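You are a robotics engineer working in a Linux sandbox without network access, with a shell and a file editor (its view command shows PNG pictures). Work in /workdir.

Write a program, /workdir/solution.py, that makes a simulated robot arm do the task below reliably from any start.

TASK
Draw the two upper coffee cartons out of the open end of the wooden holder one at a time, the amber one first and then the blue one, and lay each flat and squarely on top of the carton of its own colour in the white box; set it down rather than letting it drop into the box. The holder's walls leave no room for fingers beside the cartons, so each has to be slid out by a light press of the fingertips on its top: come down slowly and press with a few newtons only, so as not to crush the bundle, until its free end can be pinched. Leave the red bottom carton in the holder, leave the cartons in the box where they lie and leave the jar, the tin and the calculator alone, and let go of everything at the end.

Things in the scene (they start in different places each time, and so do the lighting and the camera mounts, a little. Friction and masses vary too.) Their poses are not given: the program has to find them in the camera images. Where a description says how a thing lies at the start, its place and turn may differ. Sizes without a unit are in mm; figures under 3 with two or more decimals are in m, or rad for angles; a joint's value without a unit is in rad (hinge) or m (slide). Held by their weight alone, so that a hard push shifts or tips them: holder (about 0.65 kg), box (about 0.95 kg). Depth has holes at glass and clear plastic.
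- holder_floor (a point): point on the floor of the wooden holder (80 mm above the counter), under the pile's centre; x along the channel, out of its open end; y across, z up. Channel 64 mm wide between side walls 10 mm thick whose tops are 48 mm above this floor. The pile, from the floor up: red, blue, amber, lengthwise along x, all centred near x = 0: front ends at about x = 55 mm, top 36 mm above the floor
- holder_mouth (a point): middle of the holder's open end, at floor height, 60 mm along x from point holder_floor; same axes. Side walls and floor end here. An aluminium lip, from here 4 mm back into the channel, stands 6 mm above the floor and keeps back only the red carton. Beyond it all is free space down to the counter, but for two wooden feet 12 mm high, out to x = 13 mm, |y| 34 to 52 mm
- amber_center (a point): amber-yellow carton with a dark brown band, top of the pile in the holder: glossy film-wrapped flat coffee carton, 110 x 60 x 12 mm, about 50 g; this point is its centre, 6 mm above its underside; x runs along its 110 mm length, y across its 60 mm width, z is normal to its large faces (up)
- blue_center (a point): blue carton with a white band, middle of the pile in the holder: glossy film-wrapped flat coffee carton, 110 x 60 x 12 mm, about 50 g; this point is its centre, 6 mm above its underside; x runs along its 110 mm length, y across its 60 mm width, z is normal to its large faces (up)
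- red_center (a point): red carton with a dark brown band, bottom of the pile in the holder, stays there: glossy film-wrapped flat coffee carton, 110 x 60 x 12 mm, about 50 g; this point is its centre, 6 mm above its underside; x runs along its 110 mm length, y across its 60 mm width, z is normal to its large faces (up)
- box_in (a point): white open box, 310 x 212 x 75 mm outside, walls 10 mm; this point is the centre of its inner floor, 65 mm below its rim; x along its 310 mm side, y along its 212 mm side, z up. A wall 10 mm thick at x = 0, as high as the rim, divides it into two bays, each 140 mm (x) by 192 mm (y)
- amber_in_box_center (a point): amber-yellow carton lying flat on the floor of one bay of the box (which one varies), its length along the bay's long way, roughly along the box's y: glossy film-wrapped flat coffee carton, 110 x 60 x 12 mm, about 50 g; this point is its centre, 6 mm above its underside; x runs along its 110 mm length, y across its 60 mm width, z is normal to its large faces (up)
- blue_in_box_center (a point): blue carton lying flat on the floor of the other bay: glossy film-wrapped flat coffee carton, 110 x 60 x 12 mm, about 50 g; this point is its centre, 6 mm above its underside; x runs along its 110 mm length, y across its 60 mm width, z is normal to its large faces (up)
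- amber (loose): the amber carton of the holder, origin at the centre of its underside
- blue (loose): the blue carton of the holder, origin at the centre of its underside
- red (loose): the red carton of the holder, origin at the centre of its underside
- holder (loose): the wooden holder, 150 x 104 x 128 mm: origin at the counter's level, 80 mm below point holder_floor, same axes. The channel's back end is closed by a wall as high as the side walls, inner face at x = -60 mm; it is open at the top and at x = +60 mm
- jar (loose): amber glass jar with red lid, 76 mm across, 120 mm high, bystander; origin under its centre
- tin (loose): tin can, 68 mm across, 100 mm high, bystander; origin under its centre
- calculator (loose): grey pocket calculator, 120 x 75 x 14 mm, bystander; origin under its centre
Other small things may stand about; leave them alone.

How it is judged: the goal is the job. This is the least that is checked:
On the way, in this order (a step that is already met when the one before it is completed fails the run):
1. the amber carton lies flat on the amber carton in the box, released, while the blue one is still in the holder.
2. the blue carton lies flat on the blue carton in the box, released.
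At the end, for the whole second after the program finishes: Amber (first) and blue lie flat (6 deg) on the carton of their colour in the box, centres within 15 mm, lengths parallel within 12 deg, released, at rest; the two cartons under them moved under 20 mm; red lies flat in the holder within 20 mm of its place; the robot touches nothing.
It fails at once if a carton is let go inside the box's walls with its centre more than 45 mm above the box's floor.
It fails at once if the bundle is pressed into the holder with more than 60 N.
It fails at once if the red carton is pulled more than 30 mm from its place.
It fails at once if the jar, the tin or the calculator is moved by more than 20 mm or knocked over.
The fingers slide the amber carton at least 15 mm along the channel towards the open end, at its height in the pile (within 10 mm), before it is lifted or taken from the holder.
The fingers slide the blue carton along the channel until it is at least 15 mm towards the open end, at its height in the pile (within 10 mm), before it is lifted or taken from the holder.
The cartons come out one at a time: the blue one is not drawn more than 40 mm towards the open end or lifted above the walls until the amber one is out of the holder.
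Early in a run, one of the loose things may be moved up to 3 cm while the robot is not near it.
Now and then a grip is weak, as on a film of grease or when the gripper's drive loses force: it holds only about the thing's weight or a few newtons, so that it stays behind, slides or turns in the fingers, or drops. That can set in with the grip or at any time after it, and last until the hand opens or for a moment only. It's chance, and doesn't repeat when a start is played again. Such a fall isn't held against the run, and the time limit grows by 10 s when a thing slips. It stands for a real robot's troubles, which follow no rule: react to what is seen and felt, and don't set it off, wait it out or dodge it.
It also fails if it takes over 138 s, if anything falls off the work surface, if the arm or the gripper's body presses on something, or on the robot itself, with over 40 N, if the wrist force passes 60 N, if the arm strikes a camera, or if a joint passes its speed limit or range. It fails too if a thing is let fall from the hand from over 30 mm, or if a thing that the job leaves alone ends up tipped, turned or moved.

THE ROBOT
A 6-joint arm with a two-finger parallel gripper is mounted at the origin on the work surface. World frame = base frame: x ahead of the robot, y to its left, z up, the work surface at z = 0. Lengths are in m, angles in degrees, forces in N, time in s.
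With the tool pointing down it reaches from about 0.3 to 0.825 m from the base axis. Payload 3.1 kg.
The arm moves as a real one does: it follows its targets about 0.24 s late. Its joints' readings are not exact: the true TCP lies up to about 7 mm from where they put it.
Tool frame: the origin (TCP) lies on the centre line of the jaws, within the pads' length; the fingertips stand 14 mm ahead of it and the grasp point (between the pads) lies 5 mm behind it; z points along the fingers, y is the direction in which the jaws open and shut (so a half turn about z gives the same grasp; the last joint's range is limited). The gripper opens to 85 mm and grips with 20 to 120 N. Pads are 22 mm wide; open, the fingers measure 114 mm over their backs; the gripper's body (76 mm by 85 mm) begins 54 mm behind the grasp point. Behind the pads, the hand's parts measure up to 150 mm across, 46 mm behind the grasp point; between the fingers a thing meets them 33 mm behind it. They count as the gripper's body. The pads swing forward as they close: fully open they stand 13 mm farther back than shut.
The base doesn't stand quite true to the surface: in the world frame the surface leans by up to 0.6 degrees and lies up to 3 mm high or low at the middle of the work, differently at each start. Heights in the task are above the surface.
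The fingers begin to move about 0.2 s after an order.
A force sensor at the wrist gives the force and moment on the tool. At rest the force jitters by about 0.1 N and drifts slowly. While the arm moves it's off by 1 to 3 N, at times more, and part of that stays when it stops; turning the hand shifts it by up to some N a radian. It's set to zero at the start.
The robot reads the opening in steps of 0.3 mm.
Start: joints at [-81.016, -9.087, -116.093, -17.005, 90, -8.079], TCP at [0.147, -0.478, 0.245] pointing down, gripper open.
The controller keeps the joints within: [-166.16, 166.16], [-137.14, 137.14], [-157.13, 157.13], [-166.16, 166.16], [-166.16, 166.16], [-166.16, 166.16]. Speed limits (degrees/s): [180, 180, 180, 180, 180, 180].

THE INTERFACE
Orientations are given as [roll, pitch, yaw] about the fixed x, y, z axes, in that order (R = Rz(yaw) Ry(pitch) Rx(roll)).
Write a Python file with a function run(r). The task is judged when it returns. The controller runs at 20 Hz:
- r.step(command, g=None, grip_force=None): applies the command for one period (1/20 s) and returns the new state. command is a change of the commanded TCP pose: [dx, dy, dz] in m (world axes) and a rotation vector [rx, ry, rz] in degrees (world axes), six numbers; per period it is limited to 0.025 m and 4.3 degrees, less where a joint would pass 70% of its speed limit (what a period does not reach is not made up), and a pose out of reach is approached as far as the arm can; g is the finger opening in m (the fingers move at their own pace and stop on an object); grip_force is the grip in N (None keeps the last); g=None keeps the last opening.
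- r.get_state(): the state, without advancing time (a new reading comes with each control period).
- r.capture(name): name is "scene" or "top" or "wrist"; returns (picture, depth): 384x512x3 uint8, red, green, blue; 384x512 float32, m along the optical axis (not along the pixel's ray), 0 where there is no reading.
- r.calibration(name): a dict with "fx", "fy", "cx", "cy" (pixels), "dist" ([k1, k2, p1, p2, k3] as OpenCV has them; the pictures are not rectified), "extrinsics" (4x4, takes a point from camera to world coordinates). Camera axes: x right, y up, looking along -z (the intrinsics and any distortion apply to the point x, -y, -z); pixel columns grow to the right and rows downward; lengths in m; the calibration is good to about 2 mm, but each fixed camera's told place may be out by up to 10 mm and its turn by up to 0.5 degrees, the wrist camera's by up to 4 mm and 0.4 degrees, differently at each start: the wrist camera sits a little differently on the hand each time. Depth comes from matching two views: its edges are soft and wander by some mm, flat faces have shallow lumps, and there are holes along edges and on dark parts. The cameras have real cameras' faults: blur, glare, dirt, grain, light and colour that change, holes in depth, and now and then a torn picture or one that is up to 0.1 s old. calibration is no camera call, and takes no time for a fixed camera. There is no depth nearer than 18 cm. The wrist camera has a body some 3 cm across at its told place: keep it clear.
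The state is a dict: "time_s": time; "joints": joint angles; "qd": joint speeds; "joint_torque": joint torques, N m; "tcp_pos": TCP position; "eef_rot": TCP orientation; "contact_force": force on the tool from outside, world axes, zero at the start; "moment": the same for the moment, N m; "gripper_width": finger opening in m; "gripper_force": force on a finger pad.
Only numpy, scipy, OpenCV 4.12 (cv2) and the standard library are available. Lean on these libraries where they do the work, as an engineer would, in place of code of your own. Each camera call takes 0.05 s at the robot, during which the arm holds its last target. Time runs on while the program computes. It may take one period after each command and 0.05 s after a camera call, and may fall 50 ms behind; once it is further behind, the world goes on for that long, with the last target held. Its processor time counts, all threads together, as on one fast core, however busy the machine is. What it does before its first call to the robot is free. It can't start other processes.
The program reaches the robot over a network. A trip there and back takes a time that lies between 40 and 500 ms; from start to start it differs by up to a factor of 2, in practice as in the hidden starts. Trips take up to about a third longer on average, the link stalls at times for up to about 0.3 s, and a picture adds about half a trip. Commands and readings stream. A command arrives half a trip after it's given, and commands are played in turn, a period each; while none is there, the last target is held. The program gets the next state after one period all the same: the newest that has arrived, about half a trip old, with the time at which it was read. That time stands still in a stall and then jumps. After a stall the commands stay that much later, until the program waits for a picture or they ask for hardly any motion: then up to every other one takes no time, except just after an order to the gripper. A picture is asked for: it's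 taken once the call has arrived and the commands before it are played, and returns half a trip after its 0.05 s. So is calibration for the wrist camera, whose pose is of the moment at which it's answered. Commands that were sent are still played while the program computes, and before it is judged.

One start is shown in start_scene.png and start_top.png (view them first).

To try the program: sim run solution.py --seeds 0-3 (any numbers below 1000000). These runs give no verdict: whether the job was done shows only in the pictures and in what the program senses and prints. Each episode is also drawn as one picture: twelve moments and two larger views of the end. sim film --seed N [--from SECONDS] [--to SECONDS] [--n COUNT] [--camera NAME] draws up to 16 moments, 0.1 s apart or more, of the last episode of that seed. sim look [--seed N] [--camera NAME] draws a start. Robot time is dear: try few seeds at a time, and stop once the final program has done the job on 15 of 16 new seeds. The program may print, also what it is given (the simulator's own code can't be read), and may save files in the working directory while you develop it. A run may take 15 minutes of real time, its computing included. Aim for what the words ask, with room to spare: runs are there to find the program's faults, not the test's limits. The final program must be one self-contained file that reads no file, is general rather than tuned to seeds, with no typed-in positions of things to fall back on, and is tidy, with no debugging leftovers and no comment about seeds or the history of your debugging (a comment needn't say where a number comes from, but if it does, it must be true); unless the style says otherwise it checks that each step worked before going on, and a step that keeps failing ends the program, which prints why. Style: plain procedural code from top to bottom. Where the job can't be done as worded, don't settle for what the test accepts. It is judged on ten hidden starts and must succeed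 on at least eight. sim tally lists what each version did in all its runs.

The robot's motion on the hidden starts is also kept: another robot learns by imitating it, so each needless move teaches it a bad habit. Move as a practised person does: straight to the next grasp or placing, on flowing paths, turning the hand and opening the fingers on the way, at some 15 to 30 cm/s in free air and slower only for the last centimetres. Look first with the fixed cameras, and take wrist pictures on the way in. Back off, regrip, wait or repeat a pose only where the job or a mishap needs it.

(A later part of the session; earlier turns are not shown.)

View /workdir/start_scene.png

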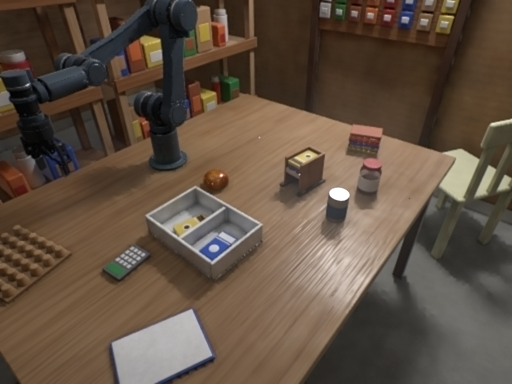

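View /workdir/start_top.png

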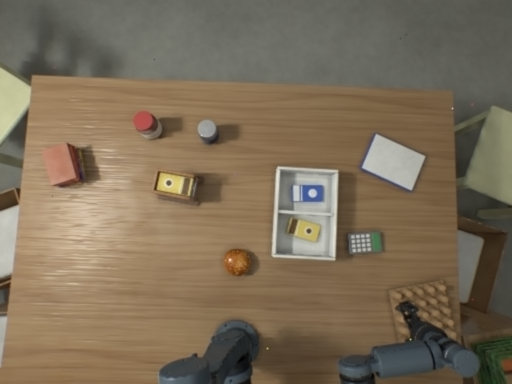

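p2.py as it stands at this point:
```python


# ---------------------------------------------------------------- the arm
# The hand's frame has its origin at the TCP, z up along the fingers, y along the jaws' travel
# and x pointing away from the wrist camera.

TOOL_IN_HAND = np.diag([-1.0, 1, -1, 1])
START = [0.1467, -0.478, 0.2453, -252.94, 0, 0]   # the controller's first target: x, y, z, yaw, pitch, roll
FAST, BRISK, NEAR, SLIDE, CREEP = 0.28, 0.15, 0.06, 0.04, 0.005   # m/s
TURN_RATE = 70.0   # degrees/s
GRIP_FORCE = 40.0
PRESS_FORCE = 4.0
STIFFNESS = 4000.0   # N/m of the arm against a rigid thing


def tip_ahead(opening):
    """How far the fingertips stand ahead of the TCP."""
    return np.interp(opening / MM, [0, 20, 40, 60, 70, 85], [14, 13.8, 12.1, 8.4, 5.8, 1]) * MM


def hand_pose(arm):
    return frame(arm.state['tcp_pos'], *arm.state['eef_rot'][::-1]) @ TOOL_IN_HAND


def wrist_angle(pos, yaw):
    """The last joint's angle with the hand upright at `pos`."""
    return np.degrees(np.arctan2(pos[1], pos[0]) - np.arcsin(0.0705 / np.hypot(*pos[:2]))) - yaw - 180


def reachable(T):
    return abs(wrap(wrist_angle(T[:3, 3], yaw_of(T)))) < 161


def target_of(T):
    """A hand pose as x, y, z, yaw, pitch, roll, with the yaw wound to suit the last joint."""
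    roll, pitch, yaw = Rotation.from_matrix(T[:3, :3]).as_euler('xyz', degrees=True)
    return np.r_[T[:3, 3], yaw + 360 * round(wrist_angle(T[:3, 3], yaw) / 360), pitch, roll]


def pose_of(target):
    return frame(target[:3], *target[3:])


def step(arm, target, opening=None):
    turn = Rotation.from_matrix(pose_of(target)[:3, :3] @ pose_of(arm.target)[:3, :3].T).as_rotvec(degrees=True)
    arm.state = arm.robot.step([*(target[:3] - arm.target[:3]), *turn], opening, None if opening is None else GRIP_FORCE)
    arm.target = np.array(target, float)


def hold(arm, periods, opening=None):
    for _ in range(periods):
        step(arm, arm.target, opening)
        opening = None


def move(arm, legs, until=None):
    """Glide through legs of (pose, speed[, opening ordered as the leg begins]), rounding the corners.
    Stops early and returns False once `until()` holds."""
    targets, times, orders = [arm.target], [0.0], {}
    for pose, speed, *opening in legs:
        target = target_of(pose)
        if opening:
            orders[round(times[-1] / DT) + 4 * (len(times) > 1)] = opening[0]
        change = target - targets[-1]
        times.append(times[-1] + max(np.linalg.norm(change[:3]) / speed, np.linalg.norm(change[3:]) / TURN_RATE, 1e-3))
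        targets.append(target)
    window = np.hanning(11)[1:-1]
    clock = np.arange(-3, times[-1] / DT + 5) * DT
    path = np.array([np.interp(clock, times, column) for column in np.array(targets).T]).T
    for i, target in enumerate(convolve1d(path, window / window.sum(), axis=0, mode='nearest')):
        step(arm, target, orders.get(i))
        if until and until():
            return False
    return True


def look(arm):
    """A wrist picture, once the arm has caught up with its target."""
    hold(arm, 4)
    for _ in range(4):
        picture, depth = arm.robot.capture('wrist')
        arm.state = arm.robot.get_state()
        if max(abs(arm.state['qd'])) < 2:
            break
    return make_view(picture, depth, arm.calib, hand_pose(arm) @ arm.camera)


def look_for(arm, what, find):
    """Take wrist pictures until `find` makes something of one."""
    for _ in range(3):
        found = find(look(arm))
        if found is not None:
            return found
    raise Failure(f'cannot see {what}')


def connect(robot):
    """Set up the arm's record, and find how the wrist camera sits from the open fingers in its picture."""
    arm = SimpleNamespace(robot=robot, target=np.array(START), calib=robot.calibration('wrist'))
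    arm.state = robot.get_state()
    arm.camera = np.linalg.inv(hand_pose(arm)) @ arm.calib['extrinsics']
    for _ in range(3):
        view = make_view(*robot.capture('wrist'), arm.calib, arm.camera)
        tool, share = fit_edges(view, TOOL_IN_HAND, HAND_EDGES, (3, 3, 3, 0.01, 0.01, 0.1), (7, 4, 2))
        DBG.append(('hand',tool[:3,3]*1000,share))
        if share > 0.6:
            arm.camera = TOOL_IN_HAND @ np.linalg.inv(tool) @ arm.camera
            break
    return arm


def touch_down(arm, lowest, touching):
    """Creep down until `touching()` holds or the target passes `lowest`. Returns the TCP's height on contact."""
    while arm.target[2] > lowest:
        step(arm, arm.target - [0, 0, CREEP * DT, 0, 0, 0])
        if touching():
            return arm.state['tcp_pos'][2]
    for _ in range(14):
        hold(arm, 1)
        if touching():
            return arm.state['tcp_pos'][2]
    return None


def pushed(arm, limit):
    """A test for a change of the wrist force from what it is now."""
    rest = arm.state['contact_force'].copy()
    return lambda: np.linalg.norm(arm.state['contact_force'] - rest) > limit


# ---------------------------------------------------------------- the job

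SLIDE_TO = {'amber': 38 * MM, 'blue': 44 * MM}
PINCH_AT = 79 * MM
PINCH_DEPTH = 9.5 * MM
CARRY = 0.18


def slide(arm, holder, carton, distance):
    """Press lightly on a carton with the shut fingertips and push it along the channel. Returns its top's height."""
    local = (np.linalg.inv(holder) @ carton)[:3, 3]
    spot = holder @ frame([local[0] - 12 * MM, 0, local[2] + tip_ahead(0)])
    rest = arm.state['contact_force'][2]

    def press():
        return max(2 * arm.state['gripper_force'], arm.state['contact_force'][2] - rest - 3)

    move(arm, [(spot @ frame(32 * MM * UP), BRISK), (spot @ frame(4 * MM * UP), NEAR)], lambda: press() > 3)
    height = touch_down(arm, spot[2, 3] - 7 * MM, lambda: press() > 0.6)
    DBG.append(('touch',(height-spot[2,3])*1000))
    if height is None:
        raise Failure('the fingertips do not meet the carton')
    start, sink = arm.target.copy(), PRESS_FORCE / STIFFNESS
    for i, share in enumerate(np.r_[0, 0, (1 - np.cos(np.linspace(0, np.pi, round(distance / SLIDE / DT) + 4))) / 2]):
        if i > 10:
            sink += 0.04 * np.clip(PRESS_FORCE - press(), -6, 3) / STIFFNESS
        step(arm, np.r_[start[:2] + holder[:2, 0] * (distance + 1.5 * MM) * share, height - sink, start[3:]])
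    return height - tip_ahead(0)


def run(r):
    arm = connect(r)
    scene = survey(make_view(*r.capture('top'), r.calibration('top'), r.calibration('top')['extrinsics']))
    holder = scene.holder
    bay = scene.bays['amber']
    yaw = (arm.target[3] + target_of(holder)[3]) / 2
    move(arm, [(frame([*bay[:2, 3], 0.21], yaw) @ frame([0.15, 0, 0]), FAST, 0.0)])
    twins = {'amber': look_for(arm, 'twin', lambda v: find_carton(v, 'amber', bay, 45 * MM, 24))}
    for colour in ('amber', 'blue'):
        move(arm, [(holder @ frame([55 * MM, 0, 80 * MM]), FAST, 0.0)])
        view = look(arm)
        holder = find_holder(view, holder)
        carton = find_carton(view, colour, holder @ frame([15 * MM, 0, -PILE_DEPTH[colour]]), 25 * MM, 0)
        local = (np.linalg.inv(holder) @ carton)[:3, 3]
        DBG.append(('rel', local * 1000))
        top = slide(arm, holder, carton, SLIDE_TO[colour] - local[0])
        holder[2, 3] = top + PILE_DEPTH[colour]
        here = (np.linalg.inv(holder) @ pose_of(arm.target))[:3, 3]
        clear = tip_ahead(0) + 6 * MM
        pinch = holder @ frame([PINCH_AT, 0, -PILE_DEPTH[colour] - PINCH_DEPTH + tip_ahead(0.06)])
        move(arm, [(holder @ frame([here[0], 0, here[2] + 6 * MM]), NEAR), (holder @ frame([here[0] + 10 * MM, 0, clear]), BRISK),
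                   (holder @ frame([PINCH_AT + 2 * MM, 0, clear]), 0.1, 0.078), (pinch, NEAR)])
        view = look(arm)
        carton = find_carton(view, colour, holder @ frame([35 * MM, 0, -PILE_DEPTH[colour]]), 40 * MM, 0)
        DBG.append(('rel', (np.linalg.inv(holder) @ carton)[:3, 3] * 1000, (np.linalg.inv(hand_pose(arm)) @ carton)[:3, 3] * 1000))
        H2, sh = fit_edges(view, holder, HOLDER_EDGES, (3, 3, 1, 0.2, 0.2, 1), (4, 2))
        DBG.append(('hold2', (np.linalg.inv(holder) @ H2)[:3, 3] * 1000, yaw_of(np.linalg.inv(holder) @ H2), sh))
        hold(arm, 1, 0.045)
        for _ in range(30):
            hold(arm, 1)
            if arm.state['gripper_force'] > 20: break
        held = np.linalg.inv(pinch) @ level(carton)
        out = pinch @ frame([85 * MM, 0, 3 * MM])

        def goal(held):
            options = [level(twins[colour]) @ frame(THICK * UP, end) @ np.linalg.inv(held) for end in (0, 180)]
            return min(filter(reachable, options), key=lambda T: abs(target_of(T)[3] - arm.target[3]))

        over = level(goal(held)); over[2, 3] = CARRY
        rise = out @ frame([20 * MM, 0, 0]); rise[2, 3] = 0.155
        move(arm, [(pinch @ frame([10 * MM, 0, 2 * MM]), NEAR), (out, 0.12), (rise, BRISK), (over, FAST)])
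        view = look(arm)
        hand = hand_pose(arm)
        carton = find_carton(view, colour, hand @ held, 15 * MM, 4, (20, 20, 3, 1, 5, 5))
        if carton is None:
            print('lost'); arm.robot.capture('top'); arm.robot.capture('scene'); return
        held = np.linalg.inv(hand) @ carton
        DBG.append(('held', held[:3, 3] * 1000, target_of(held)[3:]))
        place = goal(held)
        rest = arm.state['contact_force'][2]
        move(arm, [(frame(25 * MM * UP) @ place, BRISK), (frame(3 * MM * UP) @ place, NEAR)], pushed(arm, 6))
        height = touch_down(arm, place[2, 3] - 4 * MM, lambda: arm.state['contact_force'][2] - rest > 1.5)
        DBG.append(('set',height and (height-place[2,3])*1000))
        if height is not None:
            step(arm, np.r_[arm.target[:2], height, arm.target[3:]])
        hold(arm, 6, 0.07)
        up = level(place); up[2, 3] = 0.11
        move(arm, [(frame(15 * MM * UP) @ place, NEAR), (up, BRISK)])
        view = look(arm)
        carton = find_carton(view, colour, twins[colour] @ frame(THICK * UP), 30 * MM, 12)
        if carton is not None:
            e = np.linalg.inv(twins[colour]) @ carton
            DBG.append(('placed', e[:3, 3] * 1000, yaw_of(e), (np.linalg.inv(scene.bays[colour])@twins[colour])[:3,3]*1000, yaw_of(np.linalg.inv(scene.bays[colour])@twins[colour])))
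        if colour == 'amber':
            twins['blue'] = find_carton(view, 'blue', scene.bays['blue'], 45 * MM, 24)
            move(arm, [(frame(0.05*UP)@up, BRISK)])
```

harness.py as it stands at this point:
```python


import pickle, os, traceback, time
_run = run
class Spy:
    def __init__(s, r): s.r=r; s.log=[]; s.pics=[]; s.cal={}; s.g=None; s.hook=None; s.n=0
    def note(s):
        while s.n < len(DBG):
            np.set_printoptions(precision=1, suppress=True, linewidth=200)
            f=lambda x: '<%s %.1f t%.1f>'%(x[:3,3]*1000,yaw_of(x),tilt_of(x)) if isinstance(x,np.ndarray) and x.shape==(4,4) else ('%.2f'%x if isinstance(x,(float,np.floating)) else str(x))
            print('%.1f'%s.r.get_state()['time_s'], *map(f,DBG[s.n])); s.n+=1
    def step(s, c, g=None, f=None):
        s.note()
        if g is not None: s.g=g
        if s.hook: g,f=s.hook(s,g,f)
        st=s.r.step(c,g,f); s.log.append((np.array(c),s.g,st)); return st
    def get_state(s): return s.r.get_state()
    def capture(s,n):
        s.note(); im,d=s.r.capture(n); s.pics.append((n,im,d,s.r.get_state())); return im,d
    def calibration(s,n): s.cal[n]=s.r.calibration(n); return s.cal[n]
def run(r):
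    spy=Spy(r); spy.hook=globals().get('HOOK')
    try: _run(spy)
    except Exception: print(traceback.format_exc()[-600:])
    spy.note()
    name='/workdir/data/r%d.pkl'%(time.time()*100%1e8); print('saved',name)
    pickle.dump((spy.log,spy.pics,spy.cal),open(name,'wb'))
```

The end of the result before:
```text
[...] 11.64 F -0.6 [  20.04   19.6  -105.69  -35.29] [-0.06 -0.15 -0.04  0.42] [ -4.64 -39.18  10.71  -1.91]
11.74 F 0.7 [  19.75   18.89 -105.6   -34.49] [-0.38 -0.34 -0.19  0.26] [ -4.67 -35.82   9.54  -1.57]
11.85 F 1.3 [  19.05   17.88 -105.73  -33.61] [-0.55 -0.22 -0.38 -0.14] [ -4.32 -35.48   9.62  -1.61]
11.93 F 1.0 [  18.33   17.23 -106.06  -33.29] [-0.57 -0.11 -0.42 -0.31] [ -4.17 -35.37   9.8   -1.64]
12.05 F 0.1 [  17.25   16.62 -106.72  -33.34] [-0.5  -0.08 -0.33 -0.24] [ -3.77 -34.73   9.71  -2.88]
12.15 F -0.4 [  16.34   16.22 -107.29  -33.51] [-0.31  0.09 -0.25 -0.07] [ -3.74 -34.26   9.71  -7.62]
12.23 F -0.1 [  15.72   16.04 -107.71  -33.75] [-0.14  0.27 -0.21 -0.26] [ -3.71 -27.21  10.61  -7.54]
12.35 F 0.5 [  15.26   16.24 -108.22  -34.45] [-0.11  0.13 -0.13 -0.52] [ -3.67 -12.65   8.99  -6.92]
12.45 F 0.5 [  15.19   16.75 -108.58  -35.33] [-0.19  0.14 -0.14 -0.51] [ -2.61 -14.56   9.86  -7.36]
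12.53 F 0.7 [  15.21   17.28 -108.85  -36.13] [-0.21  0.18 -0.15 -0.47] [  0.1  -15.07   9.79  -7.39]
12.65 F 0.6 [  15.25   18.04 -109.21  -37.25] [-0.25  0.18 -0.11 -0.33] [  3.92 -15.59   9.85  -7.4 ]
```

```bash
cd /workdir; cat > ex2.py <<'E'

def run(r):
    arm = connect(r)
    scene = survey(make_view(*r.capture('top'), r.calibration('top'), r.calibration('top')['extrinsics']))
    holder = scene.holder
    move(arm, [(holder @ frame([55 * MM, 0, 80 * MM]), FAST, 0.0)])
    view = look(arm);holder = find_holder(view, holder)
    carton = find_carton(view, 'amber', holder @ frame([15 * MM, 0, -.012]), 25 * MM, 0)
    z=(np.linalg.inv(holder) @ carton)[2,3]-.002+.014
    press=lambda:2*arm.state['gripper_force']
    def go(x,dist,e,v,show):
        spot=holder@frame([x,0,z])
        move(arm,[(holder@frame([x+.03*(dist>0),0,z+.03]),BRISK),(spot@frame(.015*UP),BRISK),(spot@frame(.002*UP),NEAR)])
        while press()<.3 and arm.target[2]>spot[2,3]-.005: step(arm,arm.target-[0,0,.003*DT,0,0,0])
        h=arm.state['tcp_pos'][2];start=arm.target.copy();F=[]
        for sh in np.r_[(1 - np.cos(np.linspace(0, np.pi, round(abs(dist) / v / DT) + 4))) / 2,np.ones(10)]:
            step(arm,np.r_[start[:2]+holder[:2,0]*dist*sh,h-e,start[3:]]);F.append(press())
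        if show: print('e %.1f v %.0f dz %.1f'%(e*1000,v*1000,(h-spot[2,3])*1000),np.round(F[::2]).astype(int))
        move(arm,[(frame(.012*UP)@pose_of(arm.target),NEAR)])
    print('angle',wrap(yaw_of(holder)-np.degrees(np.arctan2(holder[1,3],holder[0,3]))),np.hypot(*holder[:2,3]))
    for e,v in ((.3,.03),(-.2,.03),(-.7,.03),(-1.2,.03),(-.2,.018)):
        go(-.012,.036,e/1000,v,1); go(.024,-.036,.001,.05,0)
E
cat p1.py p2.py ex2.py harness.py > dev.py; sim run dev.py --seeds 0-3 | grep -v -E "hand|box|bays|ends|drawn"
```

```text
seed 0: ran (51.58 s, 0.08 s of it while the program computed)
  peaks (forces smoothed over 0.04 s; joint_speed as a share of its limit): {'wrist_N': 19.12, 'joint_speed': 0.26}
  printed:
    angle -148.82720767300555 0.5389182304206265
    5.0 holder 0.82 0.82 <[490.3 223.8 128.2] -124.3 t0.0> [ -1.    0.4 127.1]
    5.0 carton amber [0.91] <[489.7 222.3 116.6] -124.0 t0.2>
    e 0.3 v 30 dz 2.1 [0 2 3 6 6 6 6 6 2 2 3 3 3 3 4 4 4 4 4]
    e -0.2 v 30 dz 2.1 [0 3 3 5 6 6 6 3 0 0 0 0 0 0 0 0 0 0 0]
    e -0.7 v 30 dz 2.1 [0 3 4 5 6 6 6 2 0 0 0 0 0 0 0 0 0 0 0]
    e -1.2 v 30 dz 2.1 [2 2 4 5 6 6 7 7 3 0 0 0 0 0 0 0 0 0 0]
    e -0.2 v 18 dz 0.1 [1 2 4 6 6 6 6 5 0 0 0 0 0 0 0 0 0 0 0 0 0 0 0 0 0 0 0]
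    saved /workdir/data/r21735111.pkl
seed 1: ran (55.23 s, 0.07 s of it while the program computed)
  peaks (forces smoothed over 0.04 s; joint_speed as a share of its limit): {'wrist_N': 14.83, 'joint_speed': 0.25}
  printed:
    angle -112.57634448442968 0.626454303718945
    5.3 holder 0.79 0.91 <[549.  301.7 122.8] -83.8 t0.1> [  0.    1.4 128. ]
    5.3 carton amber [0.8] <[548.3 302.1 112.7] -84.2 t0.0>
    e 0.3 v 30 dz 1.1 [ 1  2  2  3  4  4  4  7  9 10 11 11 10 10 10 10 10 10 10]
    e -0.2 v 30 dz 1.1 [ 1  2  4  5  6  6  5  9 12 12 12 12 12 12 12 12 12 11 11]
    e -0.7 v 30 dz 1.1 [ 1  3  4  5  6  5  5  7 10 10 11 10 10 10 10 10 10 10 10]
    e -1.2 v 30 dz -3.4 [0 0 0 0 0 0 0 0 0 0 0 0 0 0 0 0 0 0 0]
    e -0.2 v 18 dz -3.4 [0 0 0 0 0 0 0 0 0 0 0 0 0 0 0 0 0 0 0 0 0 0 0 0 0 0 0]
    saved /workdir/data/r21736089.pkl
seed 2: ran (57.56 s, 0.1 s of it while the program computed)
  peaks (forces smoothed over 0.04 s; joint_speed as a share of its limit): {'wrist_N': 17.47, 'joint_speed': 0.24}
  printed:
    angle -145.76647108355007 0.5467319527051632
    5.3 holder 0.84 0.83 <[531.  130.  125.6] -132.0 t0.1> [ -0.1   0.1 125.6]
    5.3 carton amber [0.88] <[531.4 129.4 114.3] -131.9 t0.2>
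    e 0.3 v 30 dz 0.8 [1 2 3 7 8 8 9 8 7 7 8 8 9 9 9 8 8 8 8]
    e -0.2 v 30 dz 0.8 [1 2 3 3 6 8 8 8 8 6 6 6 6 6 7 7 7 7 6]
    e -0.7 v 30 dz 0.8 [1 1 3 4 6 7 8 8 4 5 4 3 3 2 2 2 1 1 0]
    e -1.2 v 30 dz -2.7 [0 0 0 0 0 0 0 0 0 0 0 0 0 0 0 0 0 0 0]
    e -0.2 v 18 dz -2.8 [0 0 0 0 0 0 0 0 0 0 0 0 0 0 0 0 0 0 0 0 0 0 0 0 0 0 0]
    saved /workdir/data/r21735927.pkl
seed 3: ran (50.43 s, 0.09 s of it while the program computed)
  peaks (forces smoothed over 0.04 s; joint_speed as a share of its limit): {'wrist_N': 21.94, 'joint_speed': 0.29}
  printed:
    angle -112.80665070586727 0.49402943649156567
    4.9 holder 0.81 0.65 <[409.4 276.5 122.3] -78.8 t0.1> [ -1.7   1.2 127.6]
    4.9 carton amber [0.94] <[409.8 276.1 111.3] -79.1 t0.2>
    e 0.3 v 30 dz 0.7 [ 2  3  5  7  7  7  7  8  9  9 10 10 10 10 10 10 10 10 10]
    e -0.2 v 30 dz 0.7 [2 3 5 7 7 7 7 7 7 7 6 8 8 8 8 8 8 8 8]
    e -0.7 v 30 dz 0.7 [2 4 6 7 7 7 7 6 4 3 3 4 2 1 1 0 0 0 0]
    e -1.2 v 30 dz 0.7 [2 3 6 7 7 7 7 4 2 2 1 0 0 0 0 0 0 0 0]
    e -0.2 v 18 dz 0.7 [1 3 5 7 7 7 7 7 7 7 7 7 5 6 7 7 8 8 8 8 8 8 8 8 8 8 8]
    saved /workdir/data/r21735103.pkl
4 run
```

```bash
cd /workdir; python3 - <<'E'
s=open('p2.py').read()
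a=s.index('def slide(');b=s.index('def run(')
s=s[:a]+'''def slide(arm, holder, carton, distance):
    """Stroke a carton along the channel with the shut fingertips. Returns the height of its top.

    The fingertips land while already moving the way of the stroke: a joint that reverses under
    load lags by its friction, and that would press much harder than is wanted."""
    local = (np.linalg.inv(holder) @ carton)[:3, 3]
    along = holder[:2, 0]
    landing = holder @ frame([local[0] - 33 * MM, 0, local[2] + tip_ahead(0) - 1.3 * MM])
    rest = arm.state['contact_force'][2]

    def press():
        return max(2 * arm.state['gripper_force'], arm.state['contact_force'][2] - rest - 3)

    def advance(speed, height):
        step(arm, np.r_[arm.target[:2] + along * speed * DT, height, arm.target[3:]])

    move(arm, [(landing @ frame([0, 0, 34 * MM]), BRISK), (landing @ frame([-10 * MM, 0, 12 * MM]), 0.1),
               (landing @ frame([0, 0, 2.5 * MM]), 0.025)], lambda: press() > 0.3, flow=True)
    for _ in range(60):
        if press() > 0.3:
            break
        ahead = (arm.target[:2] - landing[:2, 3]) @ along
        advance(0.016 * (ahead < 36 * MM), arm.target[2] - 0.0025 * DT)
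    else:
        raise Failure('the fingertips do not meet the carton')
    height, landed = arm.state['tcp_pos'][2], arm.state['tcp_pos'][:2].copy()
    DBG.append(('touch',(height-landing[2,3])*1000,(landed-landing[:2,3])@along*1000))
    sink, speed, F = 0.6 * MM, 0.016, []
    while (left := distance - (arm.target[:2] - landed) @ along) > 0.2 * MM:
        if len(F) > 8:
            sink += 0.05 * np.clip(PRESS_FORCE - press(), -5, 4) / STIFFNESS
        speed = min(speed + 0.002, SLIDE, 0.005 + 3 * left)
        advance(speed, arm.target[2] + np.clip(height - sink - arm.target[2], -0.3 * MM, 0.3 * MM))
        F.append(press())
    arm.F = F
    return height - tip_ahead(0)


'''+s[b:]
s=s.replace("def move(arm, legs, until=None):","def move(arm, legs, until=None, flow=False):")
s=s.replace("clock = np.arange(-3, times[-1] / DT + 5) * DT","clock = np.arange(-3, times[-1] / DT + 5) * DT")
s=s.replace("""    for i, target in enumerate(convolve1d(path, window / window.sum(), axis=0, mode='nearest')):""","""    path = convolve1d(path, window / window.sum(), axis=0, mode='nearest')
    for i, target in enumerate(path[:-4] if flow else path):""")
s=s.replace("NEAR, SLIDE, CREEP = 0.28, 0.15, 0.06, 0.04, 0.005","NEAR, SLIDE, CREEP = 0.28, 0.15, 0.06, 0.03, 0.005")
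s=s.replace("held[:3, 3] * 1000, target_of(held)[3:]","held[:3, 3] * 1000, Rotation.from_matrix(held[:3,:3]).as_euler('xyz',degrees=True)")
s=s.replace("(holder @ frame([here[0], 0, here[2] + 6 * MM]), NEAR), (holder @ frame([here[0] + 10 * MM, 0, clear]), BRISK),","(holder @ frame([here[0], 0, here[2] + 10 * MM]), 0.04), (holder @ frame([here[0] + 6 * MM, 0, clear]), BRISK),")
s=s.replace("0.1, 0.078), (pinch, NEAR)])","BRISK, 0.078), (pinch @ frame([2 * MM, 0, 18 * MM]), BRISK), (pinch, NEAR)], lambda: arm.F.append(2*arm.state['gripper_force']))\n        DBG.append((np.round(arm.F[::2]).astype(int),))")
s=s.replace("""        hold(arm, 1, 0.045)
""","""        pinch = pinch @ frame([0, apply(np.linalg.inv(pinch) @ carton, [PINCH_AT - SLIDE_TO[colour], 0, 0])[1], 0])
        step(arm, target_of(pinch), 0.045)
""")
s=s.replace("out = pinch @ frame([85 * MM, 0, 3 * MM])","out = pinch @ frame([85 * MM, 0, 8 * MM])").replace("(pinch @ frame([10 * MM, 0, 2 * MM]), NEAR), (out","(pinch @ frame([3 * MM, 0, 5 * MM]), 0.025), (out")
open('p2.py','w').write(s)
s=open('harness.py').read()
s=s.replace("    spy.note()\n    name","""    spy.note()
    w=[(round(st['time_s'],1),round(st['gripper_force']),round(st['gripper_width']*1000)) for i,(c,g,st) in enumerate(spy.log) if i>25 and all(l[1]==.045 for l in spy.log[i-25:i+1]) and st['gripper_force']<30]
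    if w: print('WEAK',len(w),w[::max(1,len(w)//8)])
    name""")
open('harness.py','w').write(s)
E
cat p1.py p2.py harness.py > dev.py; sim run dev.py --seeds 0-7 | grep -v -E " hand|box|bays|drawn"
```

```text
seed 0: ran (44.98 s, 0.1 s of it while the program computed)
  peaks (forces smoothed over 0.04 s; joint_speed as a share of its limit): {'wrist_N': 14.96, 'joint_speed': 0.39}
  printed:
    1.2 ends 1 [-12.9  -5.5]
    3.7 carton amber [1.0] <[ 417.9 -170.4   20.4] 89.5 t0.1>
    6.1 holder 0.82 0.81 <[491.7 226.2 131. ] -124.1 t0.1> [ -1.3   0.2 127. ]
    6.1 carton amber [0.85] <[491.1 224.7 119.1] -124.0 t0.2>
    6.1 rel [  1.6   0.3 -11.9]
    10.1 touch -1.09 26.29
    12.8 [1 2 3 4 5 5 5 5 5 5 5 5 5 5 5 5 5 5 1 0 0 0 0 0 0 0 0]
    13.5 carton amber [0.91] <[467.4 189.6 117.6] -124.3 t0.1>
    13.5 rel [ 43.9   0.3 -11.1] [-35.1   0.2   1.7]
    13.5 hold2 [-1.7 -0.5  0.2] -0.42 0.58
    17.9 carton amber [1.0] <[ 417.8 -170.8  182.5] -90.9 t0.3>
    17.9 held [-35.3   0.5   2.7] [ 0.3 -0.1 -0.4]
    20.3 set 2.70
    22.4 carton amber [0.49, 0.99] <[ 419.4 -171.5   36.9] -90.2 t0.2>
    22.4 placed [-1.2 -1.6 16.5] -179.68 [ 1.9  6.1 -9.6] 1.49
    22.4 carton blue [0.89] <[ 571.5 -174.4   22.8] 91.8 t0.8>
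    26.2 holder 0.87 0.87 <[488.1 221.6 127.9] -124.6 t0.2> [ -1.7  -0.4 126.4]
    26.2 carton blue [0.97] <[489.4 220.8 107.1] -124.7 t0.1>
    26.2 rel [ -0.1   1.5 -20.9]
    30.4 touch -1.09 27.03
    33.4 [2 3 4 5 6 7 7 6 4 4 4 5 5 5 6 6 6 6 6 5 5 5 1 0 0 0 0 0 0 0 0]
    34.2 carton blue [0.91] <[463.2 182.8 104.5] -124.2 t0.3>
    34.2 rel [ 46.1   1.4 -24.2] [-33.    1.2   0.4]
    34.2 hold2 [-0.5  0.4 -0.2] -0.39 0.59
    38.4 carton blue [0.91] <[ 570.5 -174.9  182.3] -89.3 t0.6>
    38.4 held [-33.6   0.6   2.5] [-0.  -0.5 -0.5]
    41.4 set -0.84
    43.5 carton blue [0.6, 1.0] <[ 572.6 -174.1   35.8] -88.2 t0.4>
    43.5 placed [ 0.4 -1.  13. ] 179.99 [ 3.2  2.4 -7.2] 3.78
    saved /workdir/data/r21749569.pkl
seed 1: ran (42.88 s, 0.18 s of it while the program computed)
  peaks (forces smoothed over 0.04 s; joint_speed as a share of its limit): {'wrist_N': 10.97, 'joint_speed': 0.22}
  printed:
    1.2 ends 1 [-10.9  -6.4]
    3.9 carton amber [0.98] <[ 541.4 -118.5   18.1] 88.0 t0.1>
    6.5 holder 0.80 0.89 <[547.8 303.5 123.3] -83.6 t0.0> [ -1.9   1.  127.2]
    6.5 carton amber [0.81] <[547.1 303.7 113.7] -84.0 t0.0>
    6.5 rel [-0.3 -0.6 -9.6]
    9.1 touch -0.61 6.15
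    12.0 [4 1 0 0 0 0 0 0 1 2 2 3 4 4 5 6 6 6 6 3 0 0 0 0 0 0 0 0 0 0]
    12.7 carton amber [0.76, 0.41] <[550.  274.  113.5] -84.4 t0.1>
    12.7 rel [ 29.5  -1.1 -10.3] [-50.3  -1.4   2.5]
    12.7 hold2 [ 1.3 -1.3  1.1] -0.39 0.55
    16.7 carton amber [0.96] <[ 540.9 -117.2  177.6] -91.5 t6.9>
    16.7 held [-50.3   0.6  -2.6] [ 0.2 -6.8 -0.3]
    19.0 set 2.77
    21.2 carton amber [0.51, 1.0] <[ 542.7 -119.5   34. ] -91.9 t0.1>
    21.2 placed [-1.  -1.3 15.9] -179.92 [-8.5 -3.5  4.9] 3.97
    21.2 carton blue [0.93] <[ 691.5 -126.9   18.6] 81.9 t0.2>
    24.6 holder 0.87 0.79 <[547.9 301.4 123.9] -84.4 t0.0> [ -0.4   2.4 128.2]
    24.6 carton blue [0.92] <[546.9 301.3 102.4] -84.6 t0.1>
    24.6 rel [ -0.   -1.  -21.5]
    28.6 touch -1.25 27.69
    31.6 [1 2 3 4 5 5 5 5 5 5 5 5 5 5 5 5 5 5 5 5 4 1 0 0 0 0 0 0 0 0 0]
    32.3 carton blue [0.97] <[549.4 256.8 101.3] -84.2 t0.2>
    32.3 rel [ 44.5  -2.8 -22.6] [-34.8  -3.    2.2]
    32.3 hold2 [-0.7 -1.3  0.5] -0.22 0.57
    36.5 carton blue [0.94] <[ 691.2 -128.7  185.7] -98.4 t0.4>
    36.5 held [-33.7   0.5   5.4] [-0.3 -0.2  0.1]
    39.2 set 0.62
    41.4 carton blue [0.41, 0.95] <[ 692.  -127.4   32.2] -98.0 t0.3>
    41.4 placed [-0.5 -0.6 13.6] -179.83 [-1.1 -3.7  5.4] -2.14
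    WEAK 19 [(14.0, 8, 60), (14.1, 8, 60), (14.2, 8, 60), (14.3, 8, 60), (14.4, 8, 60), (14.5, 8, 60), (14.6, 8, 60), (14.7, 8, 60), (14.8, 8, 60), (14.9, 8, 60)]
    saved /workdir/data/r21750307.pkl
seed 2: ran (44.97 s, 0.11 s of it while the program computed)
  peaks (forces smoothed over 0.04 s; joint_speed as a share of its limit): {'wrist_N': 20.03, 'joint_speed': 0.36}
  printed:
    1.6 ends 1 [-11.   -5.7]
    4.2 carton amber [0.96] <[ 491.6 -206.8   13.8] 84.1 t0.1>
    7.3 holder 0.84 0.84 <[526.6 126.5 125.3] -132.9 t0.1> [ -2.   -0.8 125.4]
    7.3 carton amber [0.91] <[526.9 125.8 113.5] -132.8 t0.3>
    7.3 rel [  0.3   0.7 -11.8]
    9.8 touch 0.87 1.15
    12.5 [5 2 1 1 0 0 1 1 2 2 2 3 3 4 5 5 5 6 5 3 0 0 0 0 0 0 0 0]
    13.5 carton amber [0.91] <[502.5  98.8 114. ] -132.5 t0.2>
    13.5 rel [ 36.7   1.3 -11.1] [-42.3   1.2   1.8]
    13.5 hold2 [-0.6 -0.9  0.3] -0.17 0.56
    18.3 carton amber [1.0] <[ 492.6 -206.1  183.9] -96.7 t0.6>
    18.3 held [-43.3   0.7   4. ] [ 0.6  0.2 -0.4]
    20.6 set 5.61
    22.9 carton amber [0.48, 0.97] <[ 494.5 -207.6   34.1] -95.7 t0.0>
    22.9 placed [-0.5 -2.9 20.4] -179.83 [  4.8   7.3 -13.5] 4.09
    22.9 carton blue [0.83] <[ 640.3 -222.4   21.4] 82.6 t0.3>
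    26.2 holder 0.83 0.85 <[528.1 126.3 123.8] -133.7 t0.2> [ -0.8  -1.2 125.8]
    26.2 carton blue [0.75] <[529.4 125.9 102.6] -133.6 t0.0>
    26.2 rel [ -0.6   1.2 -21.2]
    28.8 touch -0.19 2.93
    32.0 [0 0 0 0 0 0 0 0 0 1 1 1 2 2 3 4 5 5 6 6 6 4 0 0 0 0 0 0 0 0 0 0]
    32.9 carton blue [0.87] <[509.2 104.4 101.8] -132.7 t0.1>
    32.9 rel [ 28.8   1.5 -23.3] [-50.3   1.2   1.5]
    32.9 hold2 [ 0.4 -0.3  0.3] 0.49 0.55
    37.4 carton blue [0.95] <[ 640.1 -221.9  182.7] -98.9 t1.2>
    37.4 held [-51.    0.7   3.1] [ 0.4 -0.9 -0.4]
    41.1 set -2.92
    43.5 carton blue [0.4, 0.94] <[ 641.  -222.1   31.8] -97.5 t0.2>
    43.5 placed [ 0.4 -0.6 10.4] 179.90 [15.3  8.2 -5.9] 2.59
    saved /workdir/data/r21749753.pkl
seed 3: ran (44.63 s, 0.25 s of it while the program computed)
  peaks (forces smoothed over 0.04 s; joint_speed as a share of its limit): {'wrist_N': 10.91, 'joint_speed': 0.22}
  printed:
    1.2 ends 1 [-11.4  -4.7]
    3.7 carton amber [0.99] <[ 620.3 -239.6   15.6] 83.4 t0.0>
    6.6 holder 0.81 0.67 <[407.  275.5 120.4] -79.0 t0.1> [ -1.3   1.1 126. ]
    6.6 carton amber [0.87] <[408.  275.1 111.5] -79.4 t0.1>
    6.6 rel [ 0.7  0.9 -8.9]
    9.4 touch -0.33 6.30
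    12.2 [0 0 0 0 0 0 0 1 2 2 3 3 4 5 6 6 6 5 2 0 0 0 0 0 0 0 0 0 0]
    12.9 carton amber [0.96] <[412.2 250.4 111.3] -79.7 t0.2>
    12.9 rel [ 25.6   0.3 -10.6] [-53.9   0.1   2.3]
    12.9 hold2 [0.8 0.4 1. ] -0.52 0.74
    17.4 carton amber [1.0] <[ 618.8 -241.3  182.5] -96.9 t0.8>
    17.4 held [-52.5   0.9   2.6] [ 0.7 -0.3 -0.8]
    19.8 set 2.48
    21.9 carton amber [0.53, 1.0] <[ 621.9 -239.1   31.3] -96.4 t0.1>
    21.9 placed [ 0.7 -1.6 15.6] -179.71 [ 14.3   0.3 -11.6] -0.65
    21.9 carton blue [0.93] <[ 464.3 -218.1   18.3] 86.8 t0.2>
    25.7 holder 0.86 0.86 <[407.5 274.9 122.4] -79.3 t0.0> [ -1.8   0.3 128.4]
    25.7 carton blue [0.92] <[407.4 274.1 101.4] -79.9 t0.1>
    25.7 rel [  0.8  -0.2 -21. ]
    29.9 touch -2.10 31.82
    33.1 [1 2 3 3 4 4 4 4 5 5 5 5 5 5 5 5 5 5 5 5 5 4 2 0 0 0 0 0 0 0 0]
    33.7 carton blue [1.0] <[414.2 230.6  99.2] -80.0 t0.5>
    33.7 rel [ 44.8  -1.6 -22.8] [-34.6  -1.9   1.9]
    33.7 hold2 [0.4 0.1 0.5] -0.21 0.56
    38.0 carton blue [0.99] <[ 463.9 -218.4  184.6] -93.3 t0.6>
    38.0 held [-33.3   0.8   4.8] [ 0.4 -0.4 -0.8]
    41.0 set -0.60
    43.1 carton blue [0.52, 0.98] <[ 466.1 -219.4   31.3] -92.3 t0.1>
    43.1 placed [-1.2 -1.8 12.9] -179.09 [19.4  7.7 -8.8] 2.81
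    saved /workdir/data/r21749460.pkl
seed 4: ran (42.25 s, 0.14 s of it while the program computed)
  peaks (forces smoothed over 0.04 s; joint_speed as a share of its limit): {'wrist_N': 11.63, 'joint_speed': 0.28}
  printed:
    1.6 ends 1 [-12.8  -5.1]
    4.6 carton amber [0.99] <[ 632.4 -162.8   19.6] 90.7 t0.1>
    6.9 holder 0.81 0.64 <[640.3 103.1 125.6] -98.7 t0.2> [ -1.3   0.4 126.9]
    6.9 carton amber [0.91] <[641.2 102.6 115.2] -99.2 t0.1>
    6.9 rel [  0.4   0.9 -10.4]
    9.6 touch 0.19 5.81
    12.4 [4 4 4 4 3 3 4 4 5 5 5 5 5 5 5 5 5 5 5 4 0 0 0 0 0 0 0 0]
    13.2 carton amber [1.0] <[636.3  63.4 114.6] -99.5 t0.2>
    13.2 rel [ 39.9   2.1 -11.5] [-40.    1.8   1.2]
    13.2 hold2 [ 0.8  0.1 -1.9] -1.15 0.67
    16.9 carton amber [1.0] <[ 632.6 -163.3  184.5] -90.4 t0.7>
    16.9 held [-39.6   1.6   4.2] [ 0.2 -0.6 -1.7]
    19.2 set 3.53
    21.5 carton amber [0.49, 1.0] <[ 632.7 -163.3   36.4] -91.8 t0.1>
    21.5 placed [-0.6 -0.3 16.8] 177.51 [ 2.7 -1.7  5.6] -1.29
    21.5 carton blue [0.92] <[ 483.  -162.4   25.7] 97.3 t0.3>
    24.3 holder 0.85 0.80 <[644.4  99.7 126.9] -100.2 t0.1> [ -2.2  -0.4 127.4]
    24.3 carton blue [0.95] <[644.7  98.2 105.3] -100.5 t0.1>
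    24.3 rel [  1.4   0.5 -21.6]
    27.3 touch -1.81 9.22
    30.4 [0 0 0 0 0 0 0 0 0 1 2 2 3 4 4 5 6 6 6 6 5 1 0 0 0 0 0 0 0 0 0]
    31.2 carton blue [1.0] <[639.5  73.5 102.4] -99.3 t0.7>
    31.2 rel [ 26.6  -0.2 -23.8] [-52.7  -0.3   1.1]
    31.2 hold2 [-0.8 -1.4 -1.6] 0.34 0.56
    35.1 carton blue [0.99] <[ 484.1 -163.8  182.6] -83.4 t1.4>
    35.1 held [-51.3   0.1   2.1] [-0.2 -1.2  0.3]
    38.5 set -1.33
    40.8 carton blue [0.4, 0.98] <[ 484.4 -163.2   36.2] -82.4 t0.4>
    40.8 placed [-1.  -1.3 10.5] -179.71 [ 8.3 -2.3 11.7] 5.34
    saved /workdir/data/r21756073.pkl
seed 5: ran (44.9 s, 0.17 s of it while the program computed)
  peaks (forces smoothed over 0.04 s; joint_speed as a share of its limit): {'wrist_N': 16.7, 'joint_speed': 0.46}
  printed:
    1.5 ends 1 [-12.4  -5.2]
    4.6 carton amber [0.99] <[599.9 -61.7  18.3] 74.6 t0.0>
    6.7 holder 0.82 0.74 <[571.7 170.5 124.8] -127.0 t0.1> [ -1.3  -0.7 125.3]
    6.7 carton amber [0.94] <[572.3 169.5 114.5] -126.8 t0.0>
    6.7 rel [  0.4   1.1 -10.3]
    9.2 touch 0.14 2.70
    12.0 [1 0 0 0 0 0 0 0 1 1 2 2 3 3 4 5 5 6 6 4 0 0 0 0 0 0 0 0 0]
    12.8 carton amber [0.99] <[555.6 143.6 113.5] -127.6 t0.0>
    12.8 rel [ 31.2   3.3 -11.8] [-47.8   3.2   1. ]
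    12.8 hold2 [ 0.   0.9 -2.4] -0.58 0.34
    17.2 carton amber [0.99] <[601.5 -60.7 184. ] -106.5 t0.4>
    17.2 held [-49.5   1.8   4.1] [ 0.4  0.2 -1.7]
    20.1 set 0.57
    22.3 carton amber [0.34, 0.96] <[600.3 -61.9  32.9] -106.8 t0.3>
    22.3 placed [-0.1 -0.5 14.7] 178.59 [14.3 -1.8  4.1] -1.37
    22.3 carton blue [0.82] <[446.3 -41.7  21.6] 81.0 t0.4>
    25.2 holder 0.82 0.81 <[574.5 166.1 127.4] -128.8 t0.0> [ -0.7  -0.1 127.7]
    25.2 carton blue [0.92] <[575.7 166.9 104.6] -129.0 t0.1>
    25.2 rel [ -1.4   0.4 -22.8]
    29.6 touch -2.04 32.70
    32.9 [0 1 2 3 4 6 6 6 6 6 6 6 6 6 6 6 6 6 6 5 5 5 5 4 1 0 0 0 0 0 0 0 0]
    33.7 carton blue [1.0] <[546.7 128.5 101.8] -128.4 t0.2>
    33.7 rel [ 46.7   1.9 -23.4] [-32.5   1.6   1.4]
    33.7 hold2 [1.9 1.6 0. ] 0.46 0.56
    37.9 carton blue [0.96] <[447.8 -41.3 184. ] -100.6 t0.6>
    37.9 held [-33.1   1.1   3.9] [-0.3  0.5 -1.1]
    41.0 set -1.22
    43.3 carton blue [0.54, 0.98] <[448.1 -42.4  34.2] -98.9 t0.3>
    43.3 placed [-0.4 -1.9 12.6] -179.86 [-3.4  2.   7.5] 4.97
    saved /workdir/data/r21756739.pkl
seed 6: ran (45.72 s, 0.07 s of it while the program computed)
  peaks (forces smoothed over 0.04 s; joint_speed as a share of its limit): {'wrist_N': 17.46, 'joint_speed': 0.27}
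  printed:
    1.7 ends 1 [-12.2  -6.8]
    4.2 carton amber [1.0] <[ 411.  -256.7   21.2] 94.5 t0.0>
    7.3 holder 0.80 0.78 <[581.9 154.5 127. ] -87.8 t0.1> [ -0.4  -1.1 127.2]
    7.3 carton amber [0.84] <[582.  152.8 115.5] -87.7 t0.3>
    7.3 rel [  1.7   0.1 -11.5]
    10.3 touch 0.56 8.42
    13.0 [3 6 6 7 8 8 8 8 8 8 8 8 8 7 7 7 7 7 5 1 1 0 0 0 0 0 0]
    13.9 carton amber [0.85] <[582.  116.8 114.6] -87.9 t0.2>
    13.9 rel [ 37.6  -1.3 -12.2] [-42.2  -1.5   0.5]
    13.9 hold2 [-0.7 -1.8 -0.2] -0.50 0.45
    18.3 carton amber [0.97] <[ 411.8 -257.4  185.5] -85.7 t0.3>
    18.3 held [-41.2   0.4   4.3] [-0.2 -0.  -0.1]
    20.8 set 2.96
    23.1 carton amber [0.58, 1.0] <[ 411.3 -259.8   40.7] -87.4 t0.1>
    23.1 placed [-3.1 -0.  19.5] 178.11 [19.   0.3 -6. ] -1.53
    23.1 carton blue [0.85] <[ 561.9 -242.8   26.1] 94.5 t0.4>
    26.8 holder 0.84 0.87 <[580.6 154.2 125.6] -88.5 t0.1> [ -2.2  -1.2 126.3]
    26.8 carton blue [0.94] <[582.  153.2 104.7] -88.5 t0.1>
    26.8 rel [  1.    1.3 -20.8]
    29.9 touch -0.65 11.76
    33.0 [2 1 1 1 0 1 1 2 2 3 3 4 4 5 5 5 6 6 6 6 5 2 0 0 0 0 0 0 0 0 0]
    33.9 carton blue [0.93] <[582.5 110.6 103.8] -87.5 t0.2>
    33.9 rel [ 43.6   0.7 -23. ] [-35.5   0.6   1.9]
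    33.9 hold2 [-1.1 -1.6 -0.5] -0.15 0.38
    38.1 carton blue [0.95] <[ 562.7 -243.   183.9] -86.8 t0.4>
    38.1 held [-34.9   0.4   3.7] [-0.3  0.  -0.3]
    41.8 set None
    44.2 carton blue [0.35, 0.98] <[ 562.5 -242.8   35. ] -85.7 t0.3>
    44.2 placed [ 0.1 -0.6  8.9] 179.82 [17.  -1.1 -1.2] -1.49
    saved /workdir/data/r21757139.pkl
seed 7: ran (45.73 s, 0.28 s of it while the program computed)
  peaks (forces smoothed over 0.04 s; joint_speed as a share of its limit): {'wrist_N': 16.48, 'joint_speed': 0.29}
  printed:
    1.6 ends 1 [-12.7  -3.6]
    3.9 carton amber [1.0] <[ 410.  -187.8   17. ] 101.6 t0.0>
    6.8 holder 0.84 0.66 <[457.  248.4 130. ] -95.9 t0.1> [ -2.5  -0.1 126.4]
    6.8 carton amber [0.9] <[457.6 248.4 118.3] -96.0 t0.1>
    6.8 rel [ -0.1   0.5 -11.8]
    10.7 touch -1.01 25.30
    13.4 [1 1 2 3 5 5 4 4 4 4 4 4 4 5 5 5 5 5 5 5 3 2 0 0 0 0 0]
    14.3 carton amber [0.99] <[450.2 207.9 116.1] -96.5 t0.2>
    14.3 rel [ 41.   -2.6 -11.9] [-38.3  -2.9   0.8]
    14.3 hold2 [-0.1 -1.7  1.8] -0.15 0.56
    18.5 carton amber [1.0] <[ 408.7 -186.4  184.9] -77.8 t0.6>
    18.5 held [-39.5   0.4   5.2] [0.7 0.1 0.1]
    20.7 set 4.38
    23.0 carton amber [0.48, 1.0] <[ 412.3 -190.5   34.7] -78.3 t0.0>
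    23.0 placed [-3.1 -1.6 17.6] -179.92 [ 4.6  2.7 -3.6] -2.36
    23.0 carton blue [0.96] <[ 552.4 -149.8   22.7] 107.7 t0.5>
    26.6 holder 0.86 0.69 <[454.9 244.2 125.6] -96.5 t0.0> [ -0.6   0.8 124.5]
    26.6 carton blue [0.91] <[456.4 246.  106.4] -96.8 t0.1>
    26.6 rel [ -1.9   1.3 -19.1]
    30.6 touch -1.16 26.52
    33.7 [0 1 3 4 5 6 5 4 4 4 4 4 4 4 4 4 5 5 5 5 5 4 1 0 0 0 0 0 0 0 0]
    34.5 carton blue [1.0] <[449.2 198.  105.1] -96.5 t0.1>
    34.5 rel [ 46.5  -0.4 -22.9] [-32.9  -0.7   1.9]
    34.5 hold2 [-1.  -0.5 -0.3] -0.46 0.52
    38.8 carton blue [0.99] <[ 551.2 -149.6  182.9] -72.1 t0.2>
    38.8 held [-33.2   0.3   3.2] [0.2 0.3 0.5]
    41.9 set -1.03
    44.2 carton blue [0.47, 1.0] <[ 554.  -151.2   34.7] -72.2 t0.3>
    44.2 placed [-1.6 -1.  12. ] -179.91 [6.9 5.4 2.1] 3.70
    saved /workdir/data/r21757632.pkl
8 run
```

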